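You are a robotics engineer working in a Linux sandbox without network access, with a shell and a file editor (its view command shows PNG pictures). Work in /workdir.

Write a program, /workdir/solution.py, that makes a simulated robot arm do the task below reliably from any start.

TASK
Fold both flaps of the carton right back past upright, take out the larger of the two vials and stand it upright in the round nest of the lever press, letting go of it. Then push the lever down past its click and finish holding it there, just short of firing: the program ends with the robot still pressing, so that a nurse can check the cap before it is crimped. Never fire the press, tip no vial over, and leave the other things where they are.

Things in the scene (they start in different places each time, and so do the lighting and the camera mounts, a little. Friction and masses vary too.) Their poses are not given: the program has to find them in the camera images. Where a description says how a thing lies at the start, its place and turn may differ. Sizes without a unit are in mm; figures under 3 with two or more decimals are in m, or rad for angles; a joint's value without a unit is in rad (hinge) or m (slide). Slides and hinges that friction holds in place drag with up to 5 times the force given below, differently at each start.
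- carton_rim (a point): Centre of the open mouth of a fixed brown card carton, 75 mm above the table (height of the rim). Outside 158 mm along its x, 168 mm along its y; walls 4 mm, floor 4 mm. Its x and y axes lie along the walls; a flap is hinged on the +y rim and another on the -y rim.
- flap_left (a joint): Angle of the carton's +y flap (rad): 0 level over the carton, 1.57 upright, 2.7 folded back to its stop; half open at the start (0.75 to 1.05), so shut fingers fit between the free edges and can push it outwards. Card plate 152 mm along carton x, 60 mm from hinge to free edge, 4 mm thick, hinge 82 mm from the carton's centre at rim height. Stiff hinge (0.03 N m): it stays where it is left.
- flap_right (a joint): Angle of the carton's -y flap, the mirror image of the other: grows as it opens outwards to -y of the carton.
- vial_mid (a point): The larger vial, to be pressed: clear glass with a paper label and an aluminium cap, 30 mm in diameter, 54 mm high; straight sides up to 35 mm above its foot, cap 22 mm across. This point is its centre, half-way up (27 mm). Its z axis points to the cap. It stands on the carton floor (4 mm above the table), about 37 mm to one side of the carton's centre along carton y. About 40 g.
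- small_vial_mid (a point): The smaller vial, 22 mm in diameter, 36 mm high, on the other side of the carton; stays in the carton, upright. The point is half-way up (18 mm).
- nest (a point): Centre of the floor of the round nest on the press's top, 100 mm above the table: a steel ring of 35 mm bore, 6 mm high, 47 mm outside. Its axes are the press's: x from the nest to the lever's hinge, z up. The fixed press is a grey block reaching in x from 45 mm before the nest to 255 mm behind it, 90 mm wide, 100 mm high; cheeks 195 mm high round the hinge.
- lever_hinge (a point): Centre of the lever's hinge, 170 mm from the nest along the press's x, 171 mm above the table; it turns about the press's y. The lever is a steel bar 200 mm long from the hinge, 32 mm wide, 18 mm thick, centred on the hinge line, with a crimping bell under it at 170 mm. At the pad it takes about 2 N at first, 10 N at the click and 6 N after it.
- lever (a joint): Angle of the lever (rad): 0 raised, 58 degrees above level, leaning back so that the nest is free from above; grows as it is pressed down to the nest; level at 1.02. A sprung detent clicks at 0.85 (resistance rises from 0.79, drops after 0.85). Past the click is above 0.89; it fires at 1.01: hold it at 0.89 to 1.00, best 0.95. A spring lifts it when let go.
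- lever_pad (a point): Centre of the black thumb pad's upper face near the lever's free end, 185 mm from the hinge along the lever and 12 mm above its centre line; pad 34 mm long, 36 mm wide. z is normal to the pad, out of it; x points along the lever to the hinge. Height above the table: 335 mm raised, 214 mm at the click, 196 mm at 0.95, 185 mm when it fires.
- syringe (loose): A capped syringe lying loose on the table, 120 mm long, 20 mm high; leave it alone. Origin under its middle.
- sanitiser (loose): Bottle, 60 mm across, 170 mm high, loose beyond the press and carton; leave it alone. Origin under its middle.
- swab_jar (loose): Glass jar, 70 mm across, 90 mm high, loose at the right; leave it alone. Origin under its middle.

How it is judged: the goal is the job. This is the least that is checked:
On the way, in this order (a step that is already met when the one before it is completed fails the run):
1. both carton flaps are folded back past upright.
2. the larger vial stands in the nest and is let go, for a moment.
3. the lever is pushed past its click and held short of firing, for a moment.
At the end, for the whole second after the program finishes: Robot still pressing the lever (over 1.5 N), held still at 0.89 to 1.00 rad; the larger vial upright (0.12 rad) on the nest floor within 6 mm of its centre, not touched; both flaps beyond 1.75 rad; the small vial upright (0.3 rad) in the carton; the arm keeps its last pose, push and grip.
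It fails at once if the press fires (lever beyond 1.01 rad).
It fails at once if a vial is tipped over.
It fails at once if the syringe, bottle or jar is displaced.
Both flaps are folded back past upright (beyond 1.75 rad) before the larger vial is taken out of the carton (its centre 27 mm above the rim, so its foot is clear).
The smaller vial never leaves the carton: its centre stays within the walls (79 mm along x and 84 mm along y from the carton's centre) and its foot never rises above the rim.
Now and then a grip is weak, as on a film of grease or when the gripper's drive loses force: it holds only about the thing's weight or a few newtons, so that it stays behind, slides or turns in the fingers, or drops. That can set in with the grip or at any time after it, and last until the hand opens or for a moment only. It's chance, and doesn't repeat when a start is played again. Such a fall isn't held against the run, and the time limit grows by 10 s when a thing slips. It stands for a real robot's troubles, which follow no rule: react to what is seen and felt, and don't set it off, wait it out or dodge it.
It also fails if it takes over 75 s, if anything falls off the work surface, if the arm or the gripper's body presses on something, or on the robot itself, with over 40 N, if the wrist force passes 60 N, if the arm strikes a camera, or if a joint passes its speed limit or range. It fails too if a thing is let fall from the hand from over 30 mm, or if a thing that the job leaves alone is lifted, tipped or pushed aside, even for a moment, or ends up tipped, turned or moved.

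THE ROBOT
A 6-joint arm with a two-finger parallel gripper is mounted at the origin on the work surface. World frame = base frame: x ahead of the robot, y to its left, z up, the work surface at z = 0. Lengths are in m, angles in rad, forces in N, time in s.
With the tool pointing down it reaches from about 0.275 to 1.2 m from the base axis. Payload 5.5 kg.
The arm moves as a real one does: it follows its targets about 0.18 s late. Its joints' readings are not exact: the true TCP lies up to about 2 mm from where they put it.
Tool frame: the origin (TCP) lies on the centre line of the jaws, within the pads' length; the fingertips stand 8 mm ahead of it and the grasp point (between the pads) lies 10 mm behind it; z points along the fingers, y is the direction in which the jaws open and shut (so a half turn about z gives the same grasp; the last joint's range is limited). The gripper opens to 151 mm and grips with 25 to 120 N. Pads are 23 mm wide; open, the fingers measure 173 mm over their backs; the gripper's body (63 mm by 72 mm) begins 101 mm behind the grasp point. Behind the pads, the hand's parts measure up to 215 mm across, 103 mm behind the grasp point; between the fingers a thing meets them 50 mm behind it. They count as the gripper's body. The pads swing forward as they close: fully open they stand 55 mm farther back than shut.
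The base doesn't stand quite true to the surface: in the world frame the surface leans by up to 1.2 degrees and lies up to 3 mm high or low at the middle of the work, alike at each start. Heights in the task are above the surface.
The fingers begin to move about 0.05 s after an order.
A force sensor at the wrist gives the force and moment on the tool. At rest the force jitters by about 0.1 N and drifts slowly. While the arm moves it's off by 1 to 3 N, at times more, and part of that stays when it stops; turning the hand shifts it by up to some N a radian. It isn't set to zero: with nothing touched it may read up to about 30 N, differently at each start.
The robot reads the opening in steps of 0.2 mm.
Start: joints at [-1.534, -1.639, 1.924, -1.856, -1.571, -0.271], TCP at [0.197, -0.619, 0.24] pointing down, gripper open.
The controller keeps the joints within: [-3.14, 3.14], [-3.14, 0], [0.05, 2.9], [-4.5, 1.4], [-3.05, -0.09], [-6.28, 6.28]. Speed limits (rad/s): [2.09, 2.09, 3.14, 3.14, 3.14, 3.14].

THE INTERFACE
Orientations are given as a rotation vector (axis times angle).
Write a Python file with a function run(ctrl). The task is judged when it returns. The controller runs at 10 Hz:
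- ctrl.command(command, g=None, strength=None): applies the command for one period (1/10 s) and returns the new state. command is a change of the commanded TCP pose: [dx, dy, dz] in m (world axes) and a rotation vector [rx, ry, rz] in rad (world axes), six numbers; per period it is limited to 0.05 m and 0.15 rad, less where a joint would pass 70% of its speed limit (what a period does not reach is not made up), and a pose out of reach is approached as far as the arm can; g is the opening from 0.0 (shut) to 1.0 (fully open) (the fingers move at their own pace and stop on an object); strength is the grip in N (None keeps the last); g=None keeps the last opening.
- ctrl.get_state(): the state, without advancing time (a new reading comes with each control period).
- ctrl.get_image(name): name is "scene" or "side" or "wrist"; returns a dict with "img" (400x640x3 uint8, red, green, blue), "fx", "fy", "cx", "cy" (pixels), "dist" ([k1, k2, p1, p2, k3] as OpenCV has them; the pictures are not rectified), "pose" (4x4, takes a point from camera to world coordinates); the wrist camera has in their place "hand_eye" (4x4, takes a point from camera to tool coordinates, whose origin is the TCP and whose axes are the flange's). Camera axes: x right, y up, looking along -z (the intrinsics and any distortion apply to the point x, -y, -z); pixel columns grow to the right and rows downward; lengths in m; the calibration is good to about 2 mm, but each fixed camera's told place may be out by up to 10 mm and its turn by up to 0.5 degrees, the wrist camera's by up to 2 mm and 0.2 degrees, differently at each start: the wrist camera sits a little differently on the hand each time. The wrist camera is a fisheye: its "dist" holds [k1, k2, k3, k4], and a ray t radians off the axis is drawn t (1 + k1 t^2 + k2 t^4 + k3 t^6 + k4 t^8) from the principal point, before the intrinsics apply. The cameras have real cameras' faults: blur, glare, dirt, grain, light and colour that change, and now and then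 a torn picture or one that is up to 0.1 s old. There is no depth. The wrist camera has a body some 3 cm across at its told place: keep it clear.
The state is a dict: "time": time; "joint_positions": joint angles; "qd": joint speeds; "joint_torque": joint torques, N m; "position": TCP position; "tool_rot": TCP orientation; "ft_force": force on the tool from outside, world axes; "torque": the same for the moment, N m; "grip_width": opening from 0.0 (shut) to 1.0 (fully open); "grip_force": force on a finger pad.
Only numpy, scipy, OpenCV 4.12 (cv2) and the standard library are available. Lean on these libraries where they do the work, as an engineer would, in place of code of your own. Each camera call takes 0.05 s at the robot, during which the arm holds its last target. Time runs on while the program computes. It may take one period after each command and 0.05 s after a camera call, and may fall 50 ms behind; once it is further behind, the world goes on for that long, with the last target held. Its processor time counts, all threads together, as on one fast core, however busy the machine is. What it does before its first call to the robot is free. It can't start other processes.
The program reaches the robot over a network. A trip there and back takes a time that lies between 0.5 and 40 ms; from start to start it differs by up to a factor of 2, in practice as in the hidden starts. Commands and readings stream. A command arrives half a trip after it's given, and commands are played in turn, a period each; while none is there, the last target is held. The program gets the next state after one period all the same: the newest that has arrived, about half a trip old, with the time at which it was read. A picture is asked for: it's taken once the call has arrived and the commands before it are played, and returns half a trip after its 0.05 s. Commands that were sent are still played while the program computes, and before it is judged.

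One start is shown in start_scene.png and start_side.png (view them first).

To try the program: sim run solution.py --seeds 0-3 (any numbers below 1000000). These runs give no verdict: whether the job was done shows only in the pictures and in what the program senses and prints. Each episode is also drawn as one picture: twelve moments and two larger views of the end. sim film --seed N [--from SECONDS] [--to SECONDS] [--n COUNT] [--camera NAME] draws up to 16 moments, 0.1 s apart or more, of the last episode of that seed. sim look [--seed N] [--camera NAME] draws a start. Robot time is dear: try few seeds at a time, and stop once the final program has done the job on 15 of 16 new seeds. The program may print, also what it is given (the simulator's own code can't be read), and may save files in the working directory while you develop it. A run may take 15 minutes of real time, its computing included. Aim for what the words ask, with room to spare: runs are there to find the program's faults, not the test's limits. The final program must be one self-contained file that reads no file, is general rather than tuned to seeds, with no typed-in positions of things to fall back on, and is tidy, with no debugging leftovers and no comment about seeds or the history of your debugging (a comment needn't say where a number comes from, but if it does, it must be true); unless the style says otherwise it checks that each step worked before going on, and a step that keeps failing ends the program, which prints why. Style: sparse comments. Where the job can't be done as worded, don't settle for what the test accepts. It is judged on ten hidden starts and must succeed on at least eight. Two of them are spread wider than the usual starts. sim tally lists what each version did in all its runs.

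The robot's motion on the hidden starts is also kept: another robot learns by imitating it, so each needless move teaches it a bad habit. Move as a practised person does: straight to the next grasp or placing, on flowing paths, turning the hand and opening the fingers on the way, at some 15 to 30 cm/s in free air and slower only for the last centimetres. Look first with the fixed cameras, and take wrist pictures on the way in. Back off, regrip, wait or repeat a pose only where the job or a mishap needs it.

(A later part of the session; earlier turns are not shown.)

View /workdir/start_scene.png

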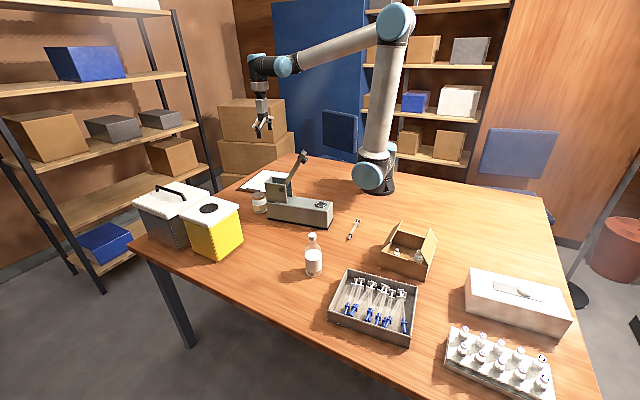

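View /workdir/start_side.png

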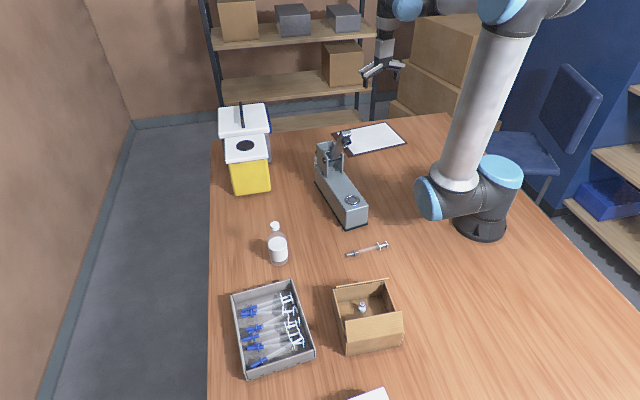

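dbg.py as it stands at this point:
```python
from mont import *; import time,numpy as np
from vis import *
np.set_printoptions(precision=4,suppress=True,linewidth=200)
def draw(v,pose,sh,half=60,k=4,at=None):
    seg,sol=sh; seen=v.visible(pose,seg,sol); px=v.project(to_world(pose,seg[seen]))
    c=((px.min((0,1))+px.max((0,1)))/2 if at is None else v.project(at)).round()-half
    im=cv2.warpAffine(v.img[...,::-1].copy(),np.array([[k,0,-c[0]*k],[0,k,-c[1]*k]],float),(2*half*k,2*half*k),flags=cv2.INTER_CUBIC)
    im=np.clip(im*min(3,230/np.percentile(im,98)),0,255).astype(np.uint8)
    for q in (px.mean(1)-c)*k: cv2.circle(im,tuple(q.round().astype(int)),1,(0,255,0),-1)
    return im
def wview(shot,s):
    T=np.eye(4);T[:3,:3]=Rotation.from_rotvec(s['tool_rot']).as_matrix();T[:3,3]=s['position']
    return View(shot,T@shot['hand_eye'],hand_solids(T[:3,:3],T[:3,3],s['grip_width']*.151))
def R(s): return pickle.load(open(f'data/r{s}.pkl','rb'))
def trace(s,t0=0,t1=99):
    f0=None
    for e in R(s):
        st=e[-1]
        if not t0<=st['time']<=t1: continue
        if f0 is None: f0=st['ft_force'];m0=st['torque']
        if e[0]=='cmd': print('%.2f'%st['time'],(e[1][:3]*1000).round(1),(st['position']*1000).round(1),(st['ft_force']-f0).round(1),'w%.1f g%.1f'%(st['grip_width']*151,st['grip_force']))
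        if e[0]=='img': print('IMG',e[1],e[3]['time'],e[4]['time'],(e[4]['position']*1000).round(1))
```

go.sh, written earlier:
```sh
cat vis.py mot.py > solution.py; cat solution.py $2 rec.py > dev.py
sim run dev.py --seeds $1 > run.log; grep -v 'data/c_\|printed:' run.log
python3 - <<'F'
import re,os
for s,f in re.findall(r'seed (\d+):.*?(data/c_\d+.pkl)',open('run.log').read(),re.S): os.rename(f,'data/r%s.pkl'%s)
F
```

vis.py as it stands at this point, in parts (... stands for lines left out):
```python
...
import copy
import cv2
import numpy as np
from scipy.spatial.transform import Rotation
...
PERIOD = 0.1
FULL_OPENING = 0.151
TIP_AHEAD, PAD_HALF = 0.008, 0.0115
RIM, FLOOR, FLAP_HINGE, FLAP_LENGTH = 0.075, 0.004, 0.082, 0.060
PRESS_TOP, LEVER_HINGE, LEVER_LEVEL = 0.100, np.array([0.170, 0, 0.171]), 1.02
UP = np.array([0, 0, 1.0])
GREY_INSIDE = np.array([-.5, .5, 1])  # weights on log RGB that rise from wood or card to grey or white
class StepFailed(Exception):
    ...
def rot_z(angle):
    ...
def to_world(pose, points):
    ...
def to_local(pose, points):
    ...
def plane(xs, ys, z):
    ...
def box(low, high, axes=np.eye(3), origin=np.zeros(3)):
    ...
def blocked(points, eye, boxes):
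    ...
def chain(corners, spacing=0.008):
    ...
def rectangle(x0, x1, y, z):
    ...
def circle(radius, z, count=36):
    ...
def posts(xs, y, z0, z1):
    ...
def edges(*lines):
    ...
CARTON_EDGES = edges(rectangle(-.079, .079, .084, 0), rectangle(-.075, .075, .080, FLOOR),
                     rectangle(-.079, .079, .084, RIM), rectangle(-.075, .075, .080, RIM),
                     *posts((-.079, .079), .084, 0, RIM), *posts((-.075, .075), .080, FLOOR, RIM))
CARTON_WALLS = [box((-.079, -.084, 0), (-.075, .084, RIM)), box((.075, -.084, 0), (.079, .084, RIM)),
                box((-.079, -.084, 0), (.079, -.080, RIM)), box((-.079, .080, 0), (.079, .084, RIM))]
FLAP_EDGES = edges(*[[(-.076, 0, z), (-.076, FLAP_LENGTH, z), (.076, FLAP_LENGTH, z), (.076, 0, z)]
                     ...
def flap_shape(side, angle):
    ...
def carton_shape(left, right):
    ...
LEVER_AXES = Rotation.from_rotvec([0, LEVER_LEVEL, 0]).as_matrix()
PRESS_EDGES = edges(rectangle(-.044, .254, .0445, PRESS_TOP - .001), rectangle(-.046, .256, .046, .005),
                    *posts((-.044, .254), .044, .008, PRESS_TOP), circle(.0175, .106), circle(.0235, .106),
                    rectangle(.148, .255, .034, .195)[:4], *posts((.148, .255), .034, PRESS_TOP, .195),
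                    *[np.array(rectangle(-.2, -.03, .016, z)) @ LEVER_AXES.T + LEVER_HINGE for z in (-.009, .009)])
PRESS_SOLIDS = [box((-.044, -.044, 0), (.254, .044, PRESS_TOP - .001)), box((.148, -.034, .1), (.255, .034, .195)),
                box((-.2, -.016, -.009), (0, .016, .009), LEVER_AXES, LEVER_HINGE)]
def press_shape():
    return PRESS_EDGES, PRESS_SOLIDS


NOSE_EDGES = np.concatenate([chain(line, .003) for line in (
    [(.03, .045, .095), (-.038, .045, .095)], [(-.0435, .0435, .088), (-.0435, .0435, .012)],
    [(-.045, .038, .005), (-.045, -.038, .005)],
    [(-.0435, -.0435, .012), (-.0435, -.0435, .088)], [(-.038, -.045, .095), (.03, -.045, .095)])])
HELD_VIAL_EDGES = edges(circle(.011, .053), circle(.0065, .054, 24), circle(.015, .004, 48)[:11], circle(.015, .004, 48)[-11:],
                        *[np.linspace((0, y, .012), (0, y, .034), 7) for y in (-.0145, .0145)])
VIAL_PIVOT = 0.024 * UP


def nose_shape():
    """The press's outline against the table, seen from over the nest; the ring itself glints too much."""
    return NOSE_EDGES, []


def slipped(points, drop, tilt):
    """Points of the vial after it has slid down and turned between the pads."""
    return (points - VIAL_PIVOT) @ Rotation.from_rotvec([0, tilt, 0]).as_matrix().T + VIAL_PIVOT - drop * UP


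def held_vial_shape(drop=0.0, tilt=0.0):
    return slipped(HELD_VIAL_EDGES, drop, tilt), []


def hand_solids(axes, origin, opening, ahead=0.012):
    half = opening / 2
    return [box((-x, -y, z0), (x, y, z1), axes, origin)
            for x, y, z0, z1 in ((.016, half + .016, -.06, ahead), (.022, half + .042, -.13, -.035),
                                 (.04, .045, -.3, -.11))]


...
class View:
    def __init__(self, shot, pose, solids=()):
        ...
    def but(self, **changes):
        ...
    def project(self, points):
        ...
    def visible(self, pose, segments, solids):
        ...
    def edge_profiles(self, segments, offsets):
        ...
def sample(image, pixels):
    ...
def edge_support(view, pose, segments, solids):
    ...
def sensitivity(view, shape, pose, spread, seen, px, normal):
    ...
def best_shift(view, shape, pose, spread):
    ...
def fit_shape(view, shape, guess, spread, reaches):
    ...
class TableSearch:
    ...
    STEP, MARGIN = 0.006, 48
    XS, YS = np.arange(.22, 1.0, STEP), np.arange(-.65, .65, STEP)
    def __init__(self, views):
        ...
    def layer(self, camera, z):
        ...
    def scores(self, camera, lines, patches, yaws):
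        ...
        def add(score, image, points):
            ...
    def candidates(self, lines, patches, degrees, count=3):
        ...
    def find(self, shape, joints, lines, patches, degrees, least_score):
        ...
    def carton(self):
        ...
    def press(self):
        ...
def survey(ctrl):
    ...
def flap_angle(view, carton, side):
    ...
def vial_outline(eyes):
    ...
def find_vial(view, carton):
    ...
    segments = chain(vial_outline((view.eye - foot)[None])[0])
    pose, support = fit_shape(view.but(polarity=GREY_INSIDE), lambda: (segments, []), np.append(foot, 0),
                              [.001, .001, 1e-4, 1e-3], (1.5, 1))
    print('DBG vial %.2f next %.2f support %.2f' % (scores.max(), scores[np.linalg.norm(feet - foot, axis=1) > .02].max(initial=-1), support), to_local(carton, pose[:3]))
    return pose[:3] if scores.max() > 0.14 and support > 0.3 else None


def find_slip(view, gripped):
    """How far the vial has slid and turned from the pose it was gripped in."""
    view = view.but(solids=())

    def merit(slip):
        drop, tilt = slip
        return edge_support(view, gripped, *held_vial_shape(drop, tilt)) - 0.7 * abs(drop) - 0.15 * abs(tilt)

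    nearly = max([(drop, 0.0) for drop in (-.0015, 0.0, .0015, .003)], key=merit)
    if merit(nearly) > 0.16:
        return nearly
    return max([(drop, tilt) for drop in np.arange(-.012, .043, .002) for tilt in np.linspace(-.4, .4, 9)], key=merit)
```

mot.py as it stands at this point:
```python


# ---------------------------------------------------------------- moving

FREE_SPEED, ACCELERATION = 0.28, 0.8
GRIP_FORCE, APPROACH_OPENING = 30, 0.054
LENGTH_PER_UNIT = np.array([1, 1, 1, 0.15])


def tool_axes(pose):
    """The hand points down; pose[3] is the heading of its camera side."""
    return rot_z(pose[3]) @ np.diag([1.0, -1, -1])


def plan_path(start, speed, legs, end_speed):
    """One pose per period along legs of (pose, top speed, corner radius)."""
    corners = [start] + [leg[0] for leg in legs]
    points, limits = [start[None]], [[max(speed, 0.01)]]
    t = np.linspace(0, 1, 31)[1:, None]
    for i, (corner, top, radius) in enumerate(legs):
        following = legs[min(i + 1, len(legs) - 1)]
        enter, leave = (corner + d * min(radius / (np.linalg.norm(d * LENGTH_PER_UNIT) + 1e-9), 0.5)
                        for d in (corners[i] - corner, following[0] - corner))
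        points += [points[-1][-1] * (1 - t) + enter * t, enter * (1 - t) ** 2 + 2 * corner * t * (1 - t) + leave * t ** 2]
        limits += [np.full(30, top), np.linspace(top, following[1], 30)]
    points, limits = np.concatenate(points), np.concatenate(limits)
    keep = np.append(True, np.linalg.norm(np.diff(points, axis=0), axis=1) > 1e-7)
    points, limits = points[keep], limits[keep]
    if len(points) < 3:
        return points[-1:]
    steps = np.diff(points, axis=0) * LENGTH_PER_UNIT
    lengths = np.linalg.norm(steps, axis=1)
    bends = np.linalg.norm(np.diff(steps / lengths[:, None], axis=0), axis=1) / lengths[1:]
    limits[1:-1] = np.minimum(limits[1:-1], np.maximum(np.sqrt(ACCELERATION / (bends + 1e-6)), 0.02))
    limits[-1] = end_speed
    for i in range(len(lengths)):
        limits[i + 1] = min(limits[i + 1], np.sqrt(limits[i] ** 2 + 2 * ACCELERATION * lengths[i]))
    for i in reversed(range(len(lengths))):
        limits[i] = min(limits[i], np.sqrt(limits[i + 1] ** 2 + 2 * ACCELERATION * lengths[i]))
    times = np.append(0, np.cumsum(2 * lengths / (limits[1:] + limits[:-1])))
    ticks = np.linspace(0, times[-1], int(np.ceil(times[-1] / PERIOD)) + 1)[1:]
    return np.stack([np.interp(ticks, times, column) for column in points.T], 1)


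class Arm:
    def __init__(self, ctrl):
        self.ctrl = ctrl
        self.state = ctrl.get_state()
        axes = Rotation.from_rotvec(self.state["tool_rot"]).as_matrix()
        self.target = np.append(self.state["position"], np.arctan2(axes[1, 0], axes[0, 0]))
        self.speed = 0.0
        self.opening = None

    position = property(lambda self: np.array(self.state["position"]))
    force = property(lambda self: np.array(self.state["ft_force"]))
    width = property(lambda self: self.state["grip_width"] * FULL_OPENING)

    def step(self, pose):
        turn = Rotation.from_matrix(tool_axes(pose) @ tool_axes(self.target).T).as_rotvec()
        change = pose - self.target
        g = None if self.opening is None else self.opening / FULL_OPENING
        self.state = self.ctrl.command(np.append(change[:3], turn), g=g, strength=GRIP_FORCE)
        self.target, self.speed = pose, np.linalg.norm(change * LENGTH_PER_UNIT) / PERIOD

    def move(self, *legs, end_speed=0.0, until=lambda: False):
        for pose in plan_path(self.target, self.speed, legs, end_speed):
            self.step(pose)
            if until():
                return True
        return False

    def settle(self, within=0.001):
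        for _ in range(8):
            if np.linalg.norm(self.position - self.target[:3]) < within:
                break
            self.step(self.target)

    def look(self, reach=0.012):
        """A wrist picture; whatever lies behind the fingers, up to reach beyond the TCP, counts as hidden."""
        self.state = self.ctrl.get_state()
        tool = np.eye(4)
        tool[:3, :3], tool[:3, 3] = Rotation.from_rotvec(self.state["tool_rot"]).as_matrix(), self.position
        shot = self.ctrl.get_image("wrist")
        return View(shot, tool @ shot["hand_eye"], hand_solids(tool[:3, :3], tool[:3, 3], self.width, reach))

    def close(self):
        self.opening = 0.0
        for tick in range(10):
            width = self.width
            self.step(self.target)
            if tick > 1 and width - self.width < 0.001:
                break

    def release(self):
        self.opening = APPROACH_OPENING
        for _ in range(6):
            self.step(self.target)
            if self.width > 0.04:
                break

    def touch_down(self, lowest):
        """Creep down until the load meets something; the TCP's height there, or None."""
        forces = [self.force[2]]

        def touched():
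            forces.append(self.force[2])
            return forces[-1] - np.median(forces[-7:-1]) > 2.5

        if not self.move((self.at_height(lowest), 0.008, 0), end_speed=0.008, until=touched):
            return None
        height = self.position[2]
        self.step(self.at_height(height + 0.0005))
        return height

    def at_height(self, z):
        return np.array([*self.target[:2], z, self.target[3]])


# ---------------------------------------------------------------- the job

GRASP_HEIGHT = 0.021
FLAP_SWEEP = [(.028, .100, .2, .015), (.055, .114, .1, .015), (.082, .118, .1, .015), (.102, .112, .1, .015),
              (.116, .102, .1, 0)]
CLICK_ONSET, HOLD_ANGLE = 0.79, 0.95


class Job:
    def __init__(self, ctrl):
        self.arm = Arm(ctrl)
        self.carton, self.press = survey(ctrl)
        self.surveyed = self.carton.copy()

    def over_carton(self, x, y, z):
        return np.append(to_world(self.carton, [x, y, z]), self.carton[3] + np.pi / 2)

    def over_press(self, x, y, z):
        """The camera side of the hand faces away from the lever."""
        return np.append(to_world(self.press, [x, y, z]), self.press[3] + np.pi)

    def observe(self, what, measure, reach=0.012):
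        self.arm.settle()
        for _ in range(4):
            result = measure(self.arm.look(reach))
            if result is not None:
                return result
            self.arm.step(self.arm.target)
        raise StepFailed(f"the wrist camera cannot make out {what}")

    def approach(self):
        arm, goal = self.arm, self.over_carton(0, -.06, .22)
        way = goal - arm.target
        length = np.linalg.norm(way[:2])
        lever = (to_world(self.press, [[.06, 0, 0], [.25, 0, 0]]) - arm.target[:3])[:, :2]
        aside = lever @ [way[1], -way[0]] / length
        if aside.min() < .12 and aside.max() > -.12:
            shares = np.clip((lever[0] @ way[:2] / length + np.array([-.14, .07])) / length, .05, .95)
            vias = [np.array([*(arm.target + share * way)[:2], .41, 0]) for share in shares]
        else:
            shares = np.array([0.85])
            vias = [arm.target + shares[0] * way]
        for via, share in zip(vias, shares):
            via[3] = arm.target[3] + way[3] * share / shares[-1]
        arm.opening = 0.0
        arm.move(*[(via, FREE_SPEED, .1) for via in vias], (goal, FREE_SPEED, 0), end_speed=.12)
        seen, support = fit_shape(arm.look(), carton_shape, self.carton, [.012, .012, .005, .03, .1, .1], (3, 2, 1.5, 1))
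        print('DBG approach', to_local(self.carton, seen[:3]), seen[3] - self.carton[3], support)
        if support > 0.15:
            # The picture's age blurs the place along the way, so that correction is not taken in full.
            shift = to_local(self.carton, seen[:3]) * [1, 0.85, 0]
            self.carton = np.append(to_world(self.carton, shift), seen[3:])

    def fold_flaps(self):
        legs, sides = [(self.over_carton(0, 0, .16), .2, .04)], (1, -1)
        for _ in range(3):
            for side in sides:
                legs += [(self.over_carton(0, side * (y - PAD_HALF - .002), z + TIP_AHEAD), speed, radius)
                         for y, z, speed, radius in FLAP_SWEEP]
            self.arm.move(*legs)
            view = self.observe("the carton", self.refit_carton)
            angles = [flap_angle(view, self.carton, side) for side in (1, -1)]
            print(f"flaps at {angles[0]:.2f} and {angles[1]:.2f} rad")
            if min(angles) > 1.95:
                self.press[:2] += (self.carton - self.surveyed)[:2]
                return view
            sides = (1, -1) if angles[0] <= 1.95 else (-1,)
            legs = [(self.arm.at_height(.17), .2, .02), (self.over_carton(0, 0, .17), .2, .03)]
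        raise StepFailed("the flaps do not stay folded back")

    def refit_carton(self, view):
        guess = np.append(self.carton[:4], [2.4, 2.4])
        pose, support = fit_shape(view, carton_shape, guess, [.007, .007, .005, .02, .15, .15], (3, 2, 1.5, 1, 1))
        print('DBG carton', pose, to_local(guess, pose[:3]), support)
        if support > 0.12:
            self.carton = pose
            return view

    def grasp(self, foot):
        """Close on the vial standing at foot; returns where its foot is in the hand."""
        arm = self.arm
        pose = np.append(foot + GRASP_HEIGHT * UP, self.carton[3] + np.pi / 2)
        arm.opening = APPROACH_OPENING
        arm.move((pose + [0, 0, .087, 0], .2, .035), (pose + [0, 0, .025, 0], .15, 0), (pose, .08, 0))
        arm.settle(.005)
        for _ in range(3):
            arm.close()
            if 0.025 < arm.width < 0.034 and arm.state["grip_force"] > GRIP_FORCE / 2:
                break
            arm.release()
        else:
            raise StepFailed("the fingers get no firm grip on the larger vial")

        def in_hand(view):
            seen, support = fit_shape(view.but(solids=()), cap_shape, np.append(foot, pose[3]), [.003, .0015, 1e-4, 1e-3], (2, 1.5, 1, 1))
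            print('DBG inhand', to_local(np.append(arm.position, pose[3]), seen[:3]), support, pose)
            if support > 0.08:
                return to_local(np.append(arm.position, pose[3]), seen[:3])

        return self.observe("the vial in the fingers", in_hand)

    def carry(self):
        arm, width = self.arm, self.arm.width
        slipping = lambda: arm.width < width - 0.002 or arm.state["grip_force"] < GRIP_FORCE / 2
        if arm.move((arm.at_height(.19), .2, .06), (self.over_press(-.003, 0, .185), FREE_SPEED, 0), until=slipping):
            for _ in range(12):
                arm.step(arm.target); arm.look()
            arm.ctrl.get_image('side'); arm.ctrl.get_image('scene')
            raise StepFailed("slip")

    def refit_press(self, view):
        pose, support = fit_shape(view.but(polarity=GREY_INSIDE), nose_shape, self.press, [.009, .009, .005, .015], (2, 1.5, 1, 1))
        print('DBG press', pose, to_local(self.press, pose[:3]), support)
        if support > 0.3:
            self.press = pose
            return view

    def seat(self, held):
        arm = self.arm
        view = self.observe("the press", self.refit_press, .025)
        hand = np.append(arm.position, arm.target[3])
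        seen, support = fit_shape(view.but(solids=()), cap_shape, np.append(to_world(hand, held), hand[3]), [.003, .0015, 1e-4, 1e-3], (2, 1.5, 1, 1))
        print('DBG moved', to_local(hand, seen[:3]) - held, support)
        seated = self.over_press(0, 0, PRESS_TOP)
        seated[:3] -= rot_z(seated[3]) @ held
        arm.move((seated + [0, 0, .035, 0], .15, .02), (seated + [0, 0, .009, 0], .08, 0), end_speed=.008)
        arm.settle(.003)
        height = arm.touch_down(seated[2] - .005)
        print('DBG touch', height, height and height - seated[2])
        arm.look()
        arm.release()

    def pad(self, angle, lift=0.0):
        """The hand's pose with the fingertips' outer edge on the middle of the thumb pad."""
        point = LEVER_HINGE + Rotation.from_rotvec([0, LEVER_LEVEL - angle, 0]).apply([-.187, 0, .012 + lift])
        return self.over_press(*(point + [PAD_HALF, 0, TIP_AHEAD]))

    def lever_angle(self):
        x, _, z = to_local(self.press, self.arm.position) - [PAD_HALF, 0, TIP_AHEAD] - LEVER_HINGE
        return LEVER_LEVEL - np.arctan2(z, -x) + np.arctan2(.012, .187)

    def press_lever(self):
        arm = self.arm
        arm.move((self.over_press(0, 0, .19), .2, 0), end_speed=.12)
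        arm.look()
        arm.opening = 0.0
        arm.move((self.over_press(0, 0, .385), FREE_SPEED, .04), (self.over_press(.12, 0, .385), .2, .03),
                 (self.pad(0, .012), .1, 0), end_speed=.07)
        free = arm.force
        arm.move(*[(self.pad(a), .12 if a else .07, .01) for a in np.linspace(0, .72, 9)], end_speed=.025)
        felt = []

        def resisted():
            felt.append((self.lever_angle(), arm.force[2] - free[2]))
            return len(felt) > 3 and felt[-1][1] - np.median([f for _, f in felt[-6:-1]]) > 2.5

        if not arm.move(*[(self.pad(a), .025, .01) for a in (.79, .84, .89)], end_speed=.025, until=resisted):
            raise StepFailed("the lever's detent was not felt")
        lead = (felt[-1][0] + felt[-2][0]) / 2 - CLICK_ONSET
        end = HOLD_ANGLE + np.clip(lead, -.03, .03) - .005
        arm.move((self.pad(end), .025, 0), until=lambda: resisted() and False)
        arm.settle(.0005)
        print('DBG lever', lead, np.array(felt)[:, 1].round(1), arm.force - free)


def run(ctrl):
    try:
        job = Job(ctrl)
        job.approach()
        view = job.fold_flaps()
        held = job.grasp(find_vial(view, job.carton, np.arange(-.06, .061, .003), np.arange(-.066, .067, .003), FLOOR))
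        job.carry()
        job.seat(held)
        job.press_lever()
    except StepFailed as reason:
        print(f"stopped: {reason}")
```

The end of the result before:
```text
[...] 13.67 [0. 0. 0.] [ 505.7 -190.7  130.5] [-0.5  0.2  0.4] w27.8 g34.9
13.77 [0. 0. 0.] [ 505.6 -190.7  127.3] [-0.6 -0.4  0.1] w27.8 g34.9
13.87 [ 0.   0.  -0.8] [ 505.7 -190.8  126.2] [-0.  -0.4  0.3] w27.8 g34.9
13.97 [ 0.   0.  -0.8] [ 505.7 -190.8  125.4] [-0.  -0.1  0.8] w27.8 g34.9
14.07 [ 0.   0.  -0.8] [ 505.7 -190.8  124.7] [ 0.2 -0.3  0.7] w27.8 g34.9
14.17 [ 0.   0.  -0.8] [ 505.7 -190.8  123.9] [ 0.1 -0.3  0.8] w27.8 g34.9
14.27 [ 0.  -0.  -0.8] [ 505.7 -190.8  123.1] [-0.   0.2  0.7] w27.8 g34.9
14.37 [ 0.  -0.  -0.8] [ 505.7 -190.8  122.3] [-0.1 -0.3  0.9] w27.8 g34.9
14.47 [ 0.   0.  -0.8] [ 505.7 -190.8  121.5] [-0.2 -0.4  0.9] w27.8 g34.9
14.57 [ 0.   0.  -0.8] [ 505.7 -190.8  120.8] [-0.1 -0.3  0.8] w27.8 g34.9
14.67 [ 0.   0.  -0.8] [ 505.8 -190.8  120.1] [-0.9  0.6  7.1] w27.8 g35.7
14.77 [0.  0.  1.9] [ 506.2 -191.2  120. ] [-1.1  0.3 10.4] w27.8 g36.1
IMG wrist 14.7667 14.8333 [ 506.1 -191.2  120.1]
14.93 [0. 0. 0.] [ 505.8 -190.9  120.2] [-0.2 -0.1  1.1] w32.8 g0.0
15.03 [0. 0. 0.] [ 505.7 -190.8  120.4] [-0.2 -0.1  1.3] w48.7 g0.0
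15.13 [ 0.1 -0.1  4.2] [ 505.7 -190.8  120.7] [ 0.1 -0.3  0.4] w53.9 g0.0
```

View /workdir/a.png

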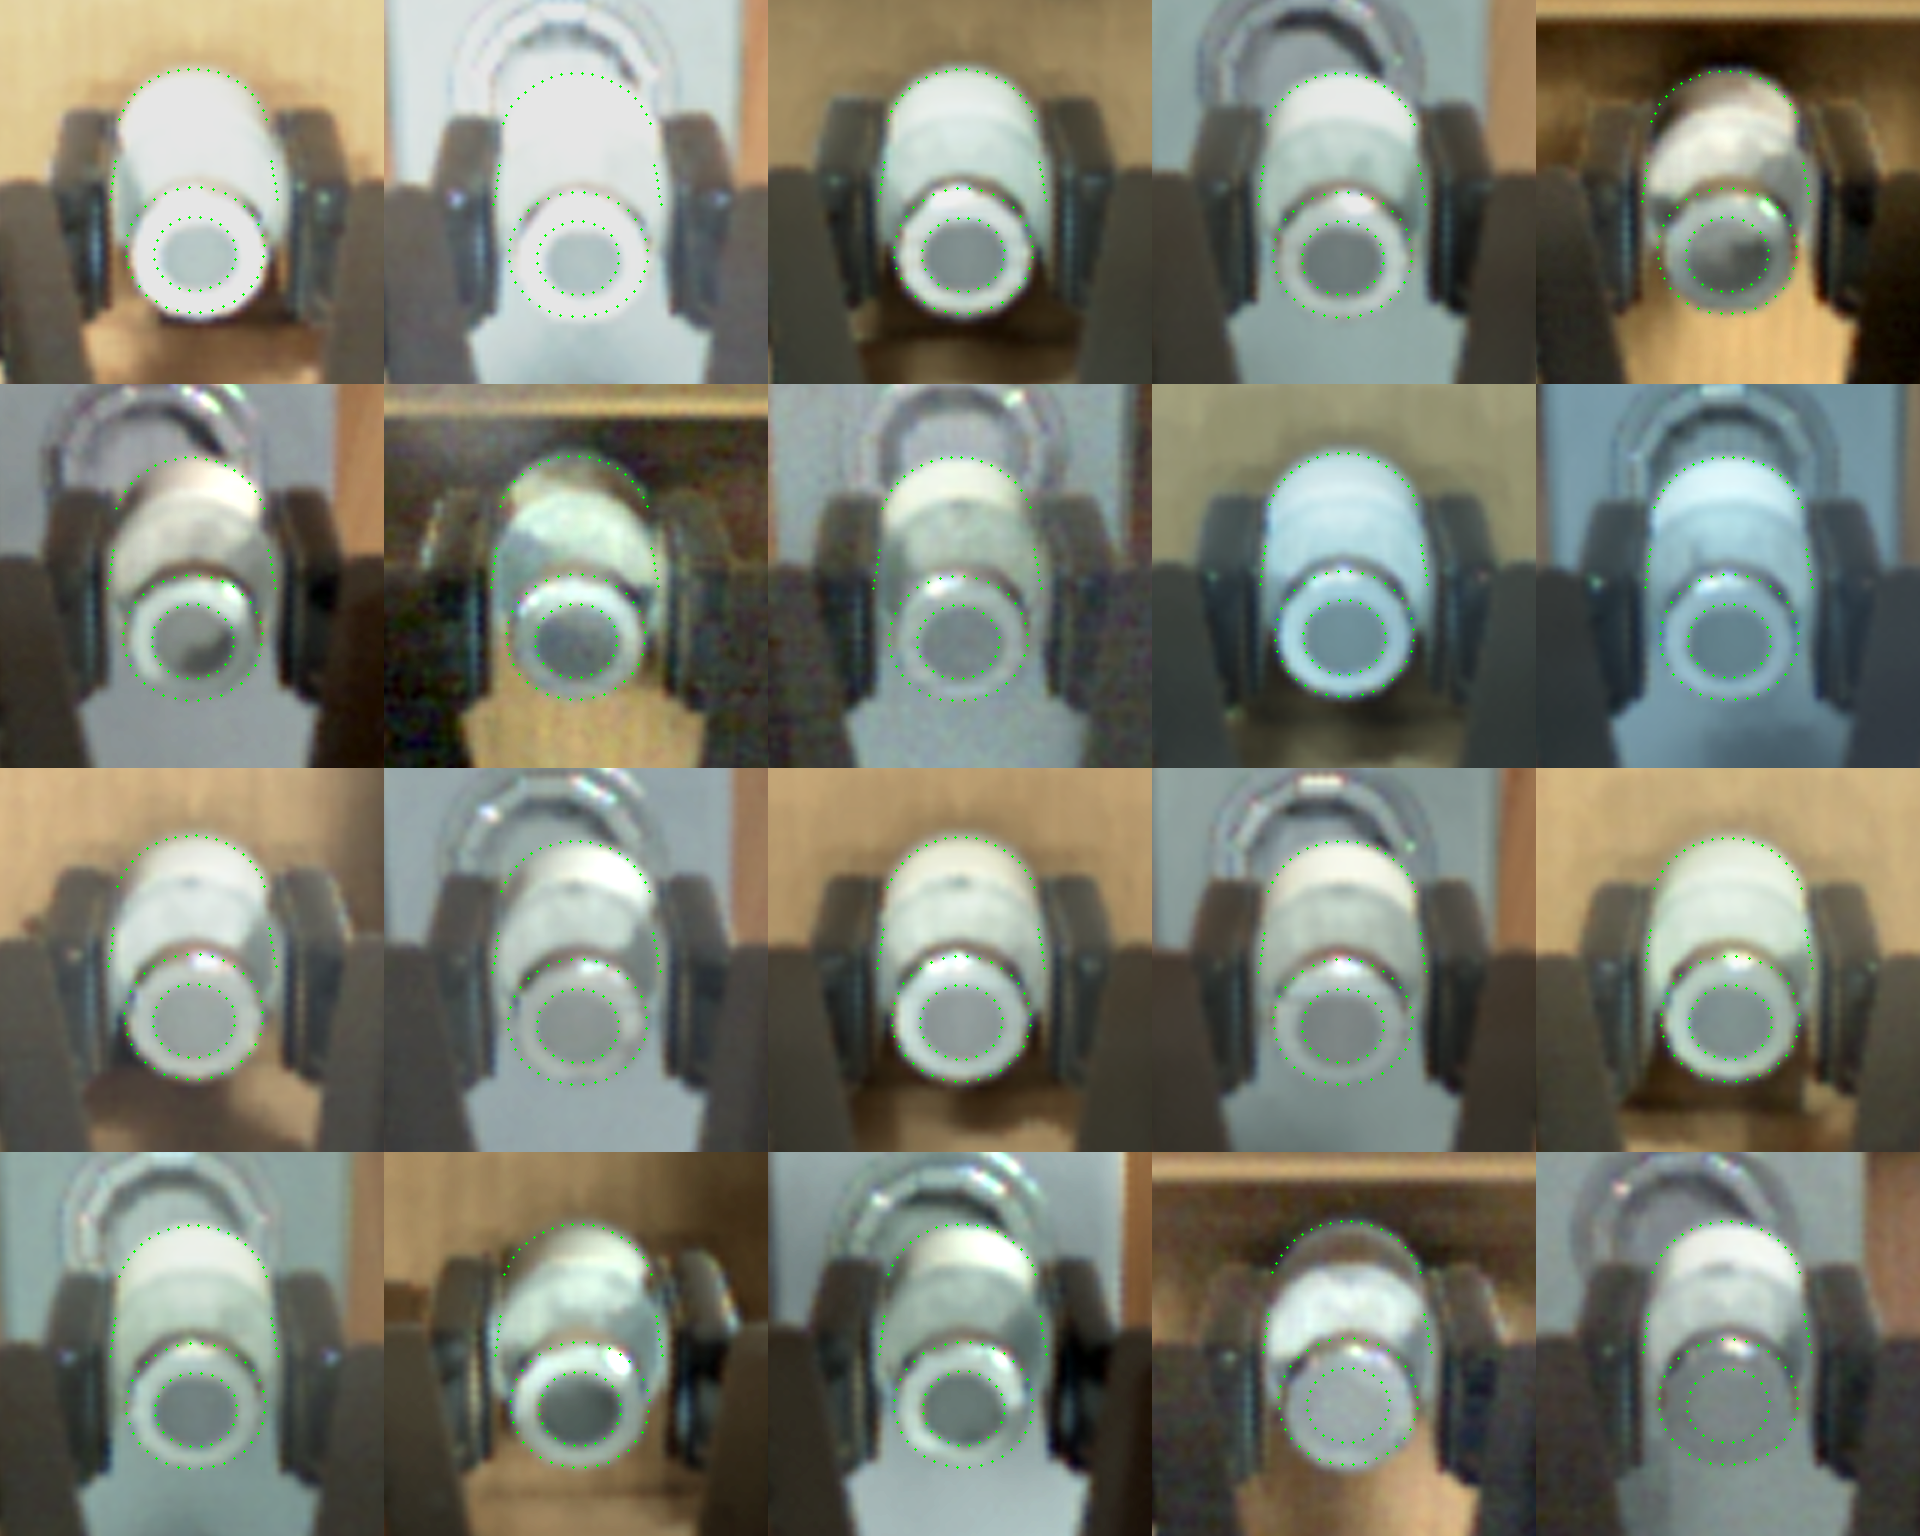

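```bash
cd /workdir; python3 - <<'E'
import re
s=open('vis.py').read()
s=s.replace("\nVIAL_PIVOT = 0.024 * UP","")
a=s.index("def slipped");b=s.index("def hand_solids")
s=s[:a]+"def held_vial_shape():\n    return HELD_VIAL_EDGES, []\n\n\n"+s[b:]
s=s.replace("circle(.0065, .054, 24), circle(.015, .004, 48)[:11], circle","circle(.0065, .054, 24),\n                        circle(.015, .004, 48)[:11], circle")
s=s[:s.index("def find_slip")]+'''def find_slide(view, gripped, by_cap):
    """How far the vial has slid down from the pose it was gripped in."""
    slides = np.arange(.018, .043, .001) if by_cap else np.arange(-.012, .025, .001)
    view = view.but(solids=())
    return max(slides, key=lambda s: edge_support(view, gripped, HELD_VIAL_EDGES - s * UP, []) - abs(s))


def stayed(before, after, point):
    """Whether the thing at point looks alike, and lies within a few pixels, in two pictures from one place."""
    u, v = np.rint(before.project(point)).astype(int)
    patch, area = (view.log[v - r:v + r + 1, u - r:u + r + 1, 1] for view, r in ((before, 12), (after, 17)))
    likeness = cv2.matchTemplate(area, patch, cv2.TM_CCOEFF_NORMED).max()
    print('DBG stayed', likeness)
    return likeness > 0.5
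'''
open('vis.py','w').write(s)

s=open('mot.py').read()
a=s.index("    def close(self)");b=s.index("    def at_height")
s=s[:a]+'''    def close(self):
        self.opening = 0.0
        for tick in range(10):
            width = self.width
            self.step(self.target)
            if tick > 1 and width - self.width < 0.001:
                break

    def release(self):
        self.opening = APPROACH_OPENING
        for _ in range(8):
            self.step(self.target)
            if self.width > APPROACH_OPENING - 0.003:
                break

    def feel(self, pose, speed, axes, limit=2.5):
        """Move towards pose until the force along the given axes jumps; True if it did."""
        forces = [self.force[axes]]

        def touched():
            forces.append(self.force[axes])
            return np.linalg.norm(forces[-1] - np.median(forces[-7:-1], axis=0)) > limit

        contact = self.move((pose, speed, 0), end_speed=CREEP_SPEED, until=touched) or self.settle(.003, touched)
        if contact:
            self.step(np.append(self.position + 0.0005 * UP, self.target[3]))
        return contact

    def touch_down(self, highest, lowest):
        """Lower the load, creeping between the two TCP heights; True if it met something."""
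        if self.target[2] > highest and self.feel(self.at_height(highest), .08, [2], limit=5):
            return True
        return self.feel(self.at_height(lowest), CREEP_SPEED, [2])

'''+s[b:]
a=s.index("    def settle");b=s.index("    def look")
s=s[:a]+'''    def settle(self, within=0.001, until=lambda: False):
        for _ in range(8):
            if np.linalg.norm(self.position - self.target[:3]) < within:
                break
            self.step(self.target)
            if until():
                return True
        return False

'''+s[b:]
s=s.replace("FREE_SPEED, ACCELERATION = 0.28, 0.8","FREE_SPEED, CREEP_SPEED, ACCELERATION = 0.28, 0.008, 0.8")
s=s.replace('''* FULL_OPENING)

    def step''','''* FULL_OPENING)
    firm = property(lambda self: self.state["grip_force"] > GRIP_FORCE / 2)
    pose = property(lambda self: np.append(self.position, self.target[3]))

    def step''')
s=s.replace("GRASP_HEIGHT = 0.021\n","""GRASP_HEIGHT = 0.021
ON_BODY, ON_CAP = 0.025, 0.012  # least finger gaps while holding the larger vial there
RING_SEARCH = [(0, 0), (-.0035, 0), (-.0018, .003), (.0018, .003), (.0035, 0), (.0018, -.003), (-.0018, -.003)]
# Fingertip's y and z in the carton, speed, corner radius: an arc, so that the flap's edge cannot jam on the finger.
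""")
a=s.index("    def grasp(self");b=s.index("    def pad(self")
s=s[:a]+'''    def fetch_vial(self, view):
        """Bring the larger vial over the nest, picking it up afresh if the grip fails."""
        foot = find_vial(view, self.carton)
        for _ in range(5):
            if foot is None:
                foot = self.look_for_vial()
            self.reach(foot)
            if not self.grip(foot):
                self.arm.release()
            elif self.carry():
                return
            elif self.arm.width > ON_CAP:
                self.put_back(foot)
            else:
                foot = None
            print("the grip failed; taking the vial again")
        raise StepFailed("the fingers get no lasting grip on the larger vial")

    def look_for_vial(self):
        arm, post = self.arm, self.over_carton(0, -.08, .17)
        arm.opening = APPROACH_OPENING
        arm.move((arm.at_height(max(arm.target[2], post[2])), .2, .04), (post, FREE_SPEED, 0))
        return self.observe("the larger vial standing in the carton", lambda view: find_vial(view, self.carton))

    def reach(self, foot):
        arm, pose = self.arm, np.append(foot + GRASP_HEIGHT * UP, self.carton[3] + np.pi / 2)
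        way_in = [(pose + [0, 0, .087, 0], .2, .035), (pose + [0, 0, .025, 0], .15, 0)]
        arm.opening = APPROACH_OPENING
        arm.move(*(way_in if arm.target[2] > RIM else []), (pose, .08, 0))
        arm.settle(.005)

    def grip(self, foot):
        """Close on the vial, and note where its foot is in the hand."""
        arm = self.arm
        arm.close()
        seen, support = fit_shape(arm.look().but(solids=()), held_vial_shape, np.append(foot, arm.target[3]),
                                  [.0015, .001, 1e-4, 1e-3], (1.5, 1, 1))
        self.held = to_local(arm.pose, seen[:3] if support > 0.12 else foot)
        print('DBG inhand', self.held, support, arm.target)
        return ON_BODY < arm.width < 0.034 and arm.firm

    def carry(self):
        """A grip that fails during the lift stops it; later on, the nest is the nearest place to set the vial down."""
        arm, start = self.arm, self.arm.target

        def failing():
            lifting = np.linalg.norm((arm.target - start)[:2]) < 0.002
            return arm.width < ON_CAP or lifting and (arm.width < ON_BODY or not arm.firm)

        stopped = arm.move((arm.at_height(.2), .2, .06), (self.over_press(0, 0, .195), FREE_SPEED, 0), until=failing)
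        arm.settle()
        return not stopped and arm.width > ON_CAP

    def slide(self, view):
        hand = self.arm.pose
        return find_slide(view, np.append(to_world(hand, self.held), hand[3]), self.arm.width < ON_BODY)

    def put_back(self, foot):
        arm, gripped = self.arm, foot[2] + GRASP_HEIGHT
        slide = max(self.slide(arm.look()), 0)
        print('DBG put back', slide, arm.position[2] - gripped)
        arm.touch_down(gripped + slide + .006, gripped + max(slide - .006, 0))
        arm.release()

    def refit_press(self, view):
        flap = [(low, high, rot_z(self.carton[3]) @ axes, to_world(self.carton, origin))
                for low, high, axes, origin in flap_shape(-1, self.carton[5])[1]]
        pose, support = fit_shape(view.but(polarity=GREY_INSIDE, solids=view.solids + flap), nose_shape, self.press,
                                  [.009, .009, .0012, .02], (2, 1.5, 1, 1))
        print('DBG press', pose, to_local(self.press, pose[:3]), support)
        if support > 0.3:
            self.press = pose
            return view

    def seat_vial(self):
        arm = self.arm
        slide = max(self.slide(self.observe("the press", self.refit_press, .025)), 0)
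        seated = self.over_press(0, 0, PRESS_TOP)
        seated[:3] -= rot_z(seated[3]) @ self.held
        arm.move((seated + [0, 0, slide + .028, 0], .15, 0), end_speed=.06)
        for x, y in RING_SEARCH:
            if x or y:
                spot = np.append(to_world(seated, [x, y, arm.target[2] - seated[2] + .0005]), seated[3])
                arm.move((arm.at_height(spot[2]), .02, 0))
                arm.settle(.0003)
                if arm.feel(spot, CREEP_SPEED, [0, 1]):
                    # Only the bore can stop the foot sideways, so it is in the nest already.
                    arm.move((np.append(seated[:2], spot[2:]), .02, 0))
                    arm.touch_down(np.inf, seated[2] - .004)
                    view = arm.look()
                    break
            arm.touch_down(np.inf if x or y else seated[2] + slide + .009, seated[2] + max(slide - .008, -.004))
            arm.settle()
            view = arm.look()
            height = arm.position[2] - seated[2] - self.slide(view)
            print('DBG touch', slide, self.slide(view), arm.position[2] - seated[2], arm.state['grip_force'])
            if arm.width < ON_CAP:
                raise StepFailed("the vial slipped out of the fingers over the nest")
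            if height < 0.0035:
                break
            print("the vial seems to rest on the ring; feeling for the bore")
        else:
            raise StepFailed("the vial does not go into the nest")
        arm.release()
        cap = to_world(self.press, (PRESS_TOP + .05) * UP)
        self.observe("the vial standing in the nest", lambda after: stayed(view, after, cap) or None)

'''+s[b:]
s=s.replace("self.press[:2] += (self.carton - self.surveyed)[:2]","# The fixed cameras misplace the press much as they did the carton.\n                self.press[:3] += (self.carton - self.surveyed)[:3]")
s=s.replace("        self.surveyed = self.carton.copy()\n","        self.surveyed = self.carton.copy()\n        self.held = None\n")
s=s[:s.index("    def press_lever")]+'''    def press_lever(self):
        arm = self.arm
        arm.move((arm.at_height(self.press[2] + .19), .2, 0), end_speed=.2)
        arm.opening = 0.0
        arm.move((self.over_press(0, 0, .385), FREE_SPEED, .04), (self.over_press(.12, 0, .385), .2, .03),
                 (self.pad(0, .012), .1, 0), end_speed=.07)
        unloaded = arm.force[2]
        arm.move(*[(self.pad(a), .12 if a else .07, .01) for a in np.linspace(0, .72, 9)], end_speed=.025)
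        angles, forces = [], []

        def record():
            angles.append(self.lever_angle())
            forces.append(arm.force[2] - unloaded)

        def resisted():
            record()
            return len(forces) > 2 and forces[-1] - np.median(forces[-6:-1]) > 2.5

        if not arm.move(*[(self.pad(a), .025, .01) for a in (.79, .84, .89)], end_speed=.025, until=resisted):
            raise StepFailed("the lever's detent was not felt")
        error = np.clip(np.mean(angles[-2:]) - CLICK_ONSET, -.035, .035)
        arm.move((self.pad(HOLD_ANGLE + error), .025, 0), until=record)
        arm.settle(.0005, record)
        print('DBG lever', error, np.round(forces, 1))
        if max(forces) - min(forces[np.argmax(forces):]) < 2.5:
            raise StepFailed("the lever did not click")
        if forces[-1] < 2:
            raise StepFailed("the fingers are no longer pressing the lever")
        print(f"holding the lever past its click at {self.lever_angle() - error:.2f} rad with {forces[-1]:.1f} N")


def run(ctrl):
    try:
        job = Job(ctrl)
        job.approach()
        job.fetch_vial(job.fold_flaps())
        job.seat_vial()
        job.press_lever()
    except StepFailed as reason:
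        print(f"stopped: {reason}")
'''
open('mot.py','w').write(s)
s=open('rec.py').read()
s=s.replace("        _run(R())\n","        _run(R())\n        for _ in range(10): R().command([0]*6)\n        for n in ('wrist','scene','side'): R().get_image(n)\n")
open('rec.py','w').write(s)
from dbg import *
print([(round(e[-1]['time'],1),round(e[-1]['grip_force'])) for e in R(4) if e[0]=='cmd' and 10<e[-1]['time']<14])
E
bash go.sh 3-4 | grep -v 'drawn\|approach\|DBG carton'
```

```text
[(10.0, 30), (10.1, 30), (10.3, 30), (10.4, 30), (10.5, 30), (10.6, 30), (10.7, 30), (10.8, 30), (10.9, 30), (11.0, 30), (11.1, 30), (11.2, 30), (11.3, 30), (11.4, 30), (11.5, 30), (11.6, 30), (11.7, 30), (11.8, 30), (11.9, 30), (12.0, 30), (12.1, 30), (12.2, 30), (12.3, 30), (12.4, 30), (12.5, 30), (12.6, 30), (12.7, 30), (12.8, 30), (13.0, 35), (13.1, 35), (13.2, 35), (13.3, 35), (13.4, 35), (13.5, 35), (13.6, 35), (13.7, 35), (13.8, 35), (13.9, 35), (14.0, 35)]
seed 3: ran (24.97 s, 0.84 s of it while the program computed)
  peaks (forces smoothed over 0.04 s; joint_speed as a share of its limit): {'wrist_N': 12.81, 'joint_speed': 0.26}
    flaps at 2.38 and 2.50 rad
    DBG vial 0.96 next 0.04 support 0.75 [-0.0089  0.0364  0.004 ]
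    DBG inhand [-0.0004 -0.0005 -0.0216] 0.2550549805164337 [0.5506 0.1747 0.0242 1.578 ]
    DBG press [ 0.5806 -0.0693 -0.0006 -1.4176] [ 0.0043 -0.0003  0.0003] 0.44195918682245655
    DBG touch 0.0010000000000000113 1.0408340855860843e-17 -0.000831985668761942 31.525266917597037
    DBG stayed 0.8801522
    DBG lever 0.01020088114899731 [ 4.8  5.   4.6  4.9  5.1  5.3  5.3  6.6 12.4 10.2  9.7  8.3  6.9  6.   4.2  3.2  6.2  6.2  6.   6.   5.8  6.   5.9  5.8  6.   5.8  6. ]
    holding the lever past its click at 0.95 rad with 6.0 N
seed 4: ran (24.48 s, 0.68 s of it while the program computed)
  peaks (forces smoothed over 0.04 s; joint_speed as a share of its limit): {'wrist_N': 12.66, 'joint_speed': 0.31}
    flaps at 2.38 and 2.58 rad
    DBG vial 0.70 next 0.05 support 0.80 [-0.0082 -0.0332  0.004 ]
    DBG inhand [-0.0013 -0.0005 -0.0216] 0.2655085623264313 [0.5449 0.1271 0.0216 1.3262]
    DBG press [ 0.5068 -0.1925 -0.0037 -1.2734] [ 0.0044 -0.006  -0.0003] 0.6064576435643475
    DBG touch 0 -0.0009999999999999905 -0.0009379291341772011 31.363141830079257
    DBG stayed 0.918868
    DBG lever -0.002375816879585879 [ 4.4  4.3  4.7  4.8  5.2  5.1  5.3 12.6 10.8  9.4  8.4  7.1  5.9  4.8  3.5  6.5  6.3  6.2  6.5  6.2  6.2  6.4  6.3  6.4  6.   6.3]
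    holding the lever past its click at 0.94 rad with 6.3 N
2 run
```

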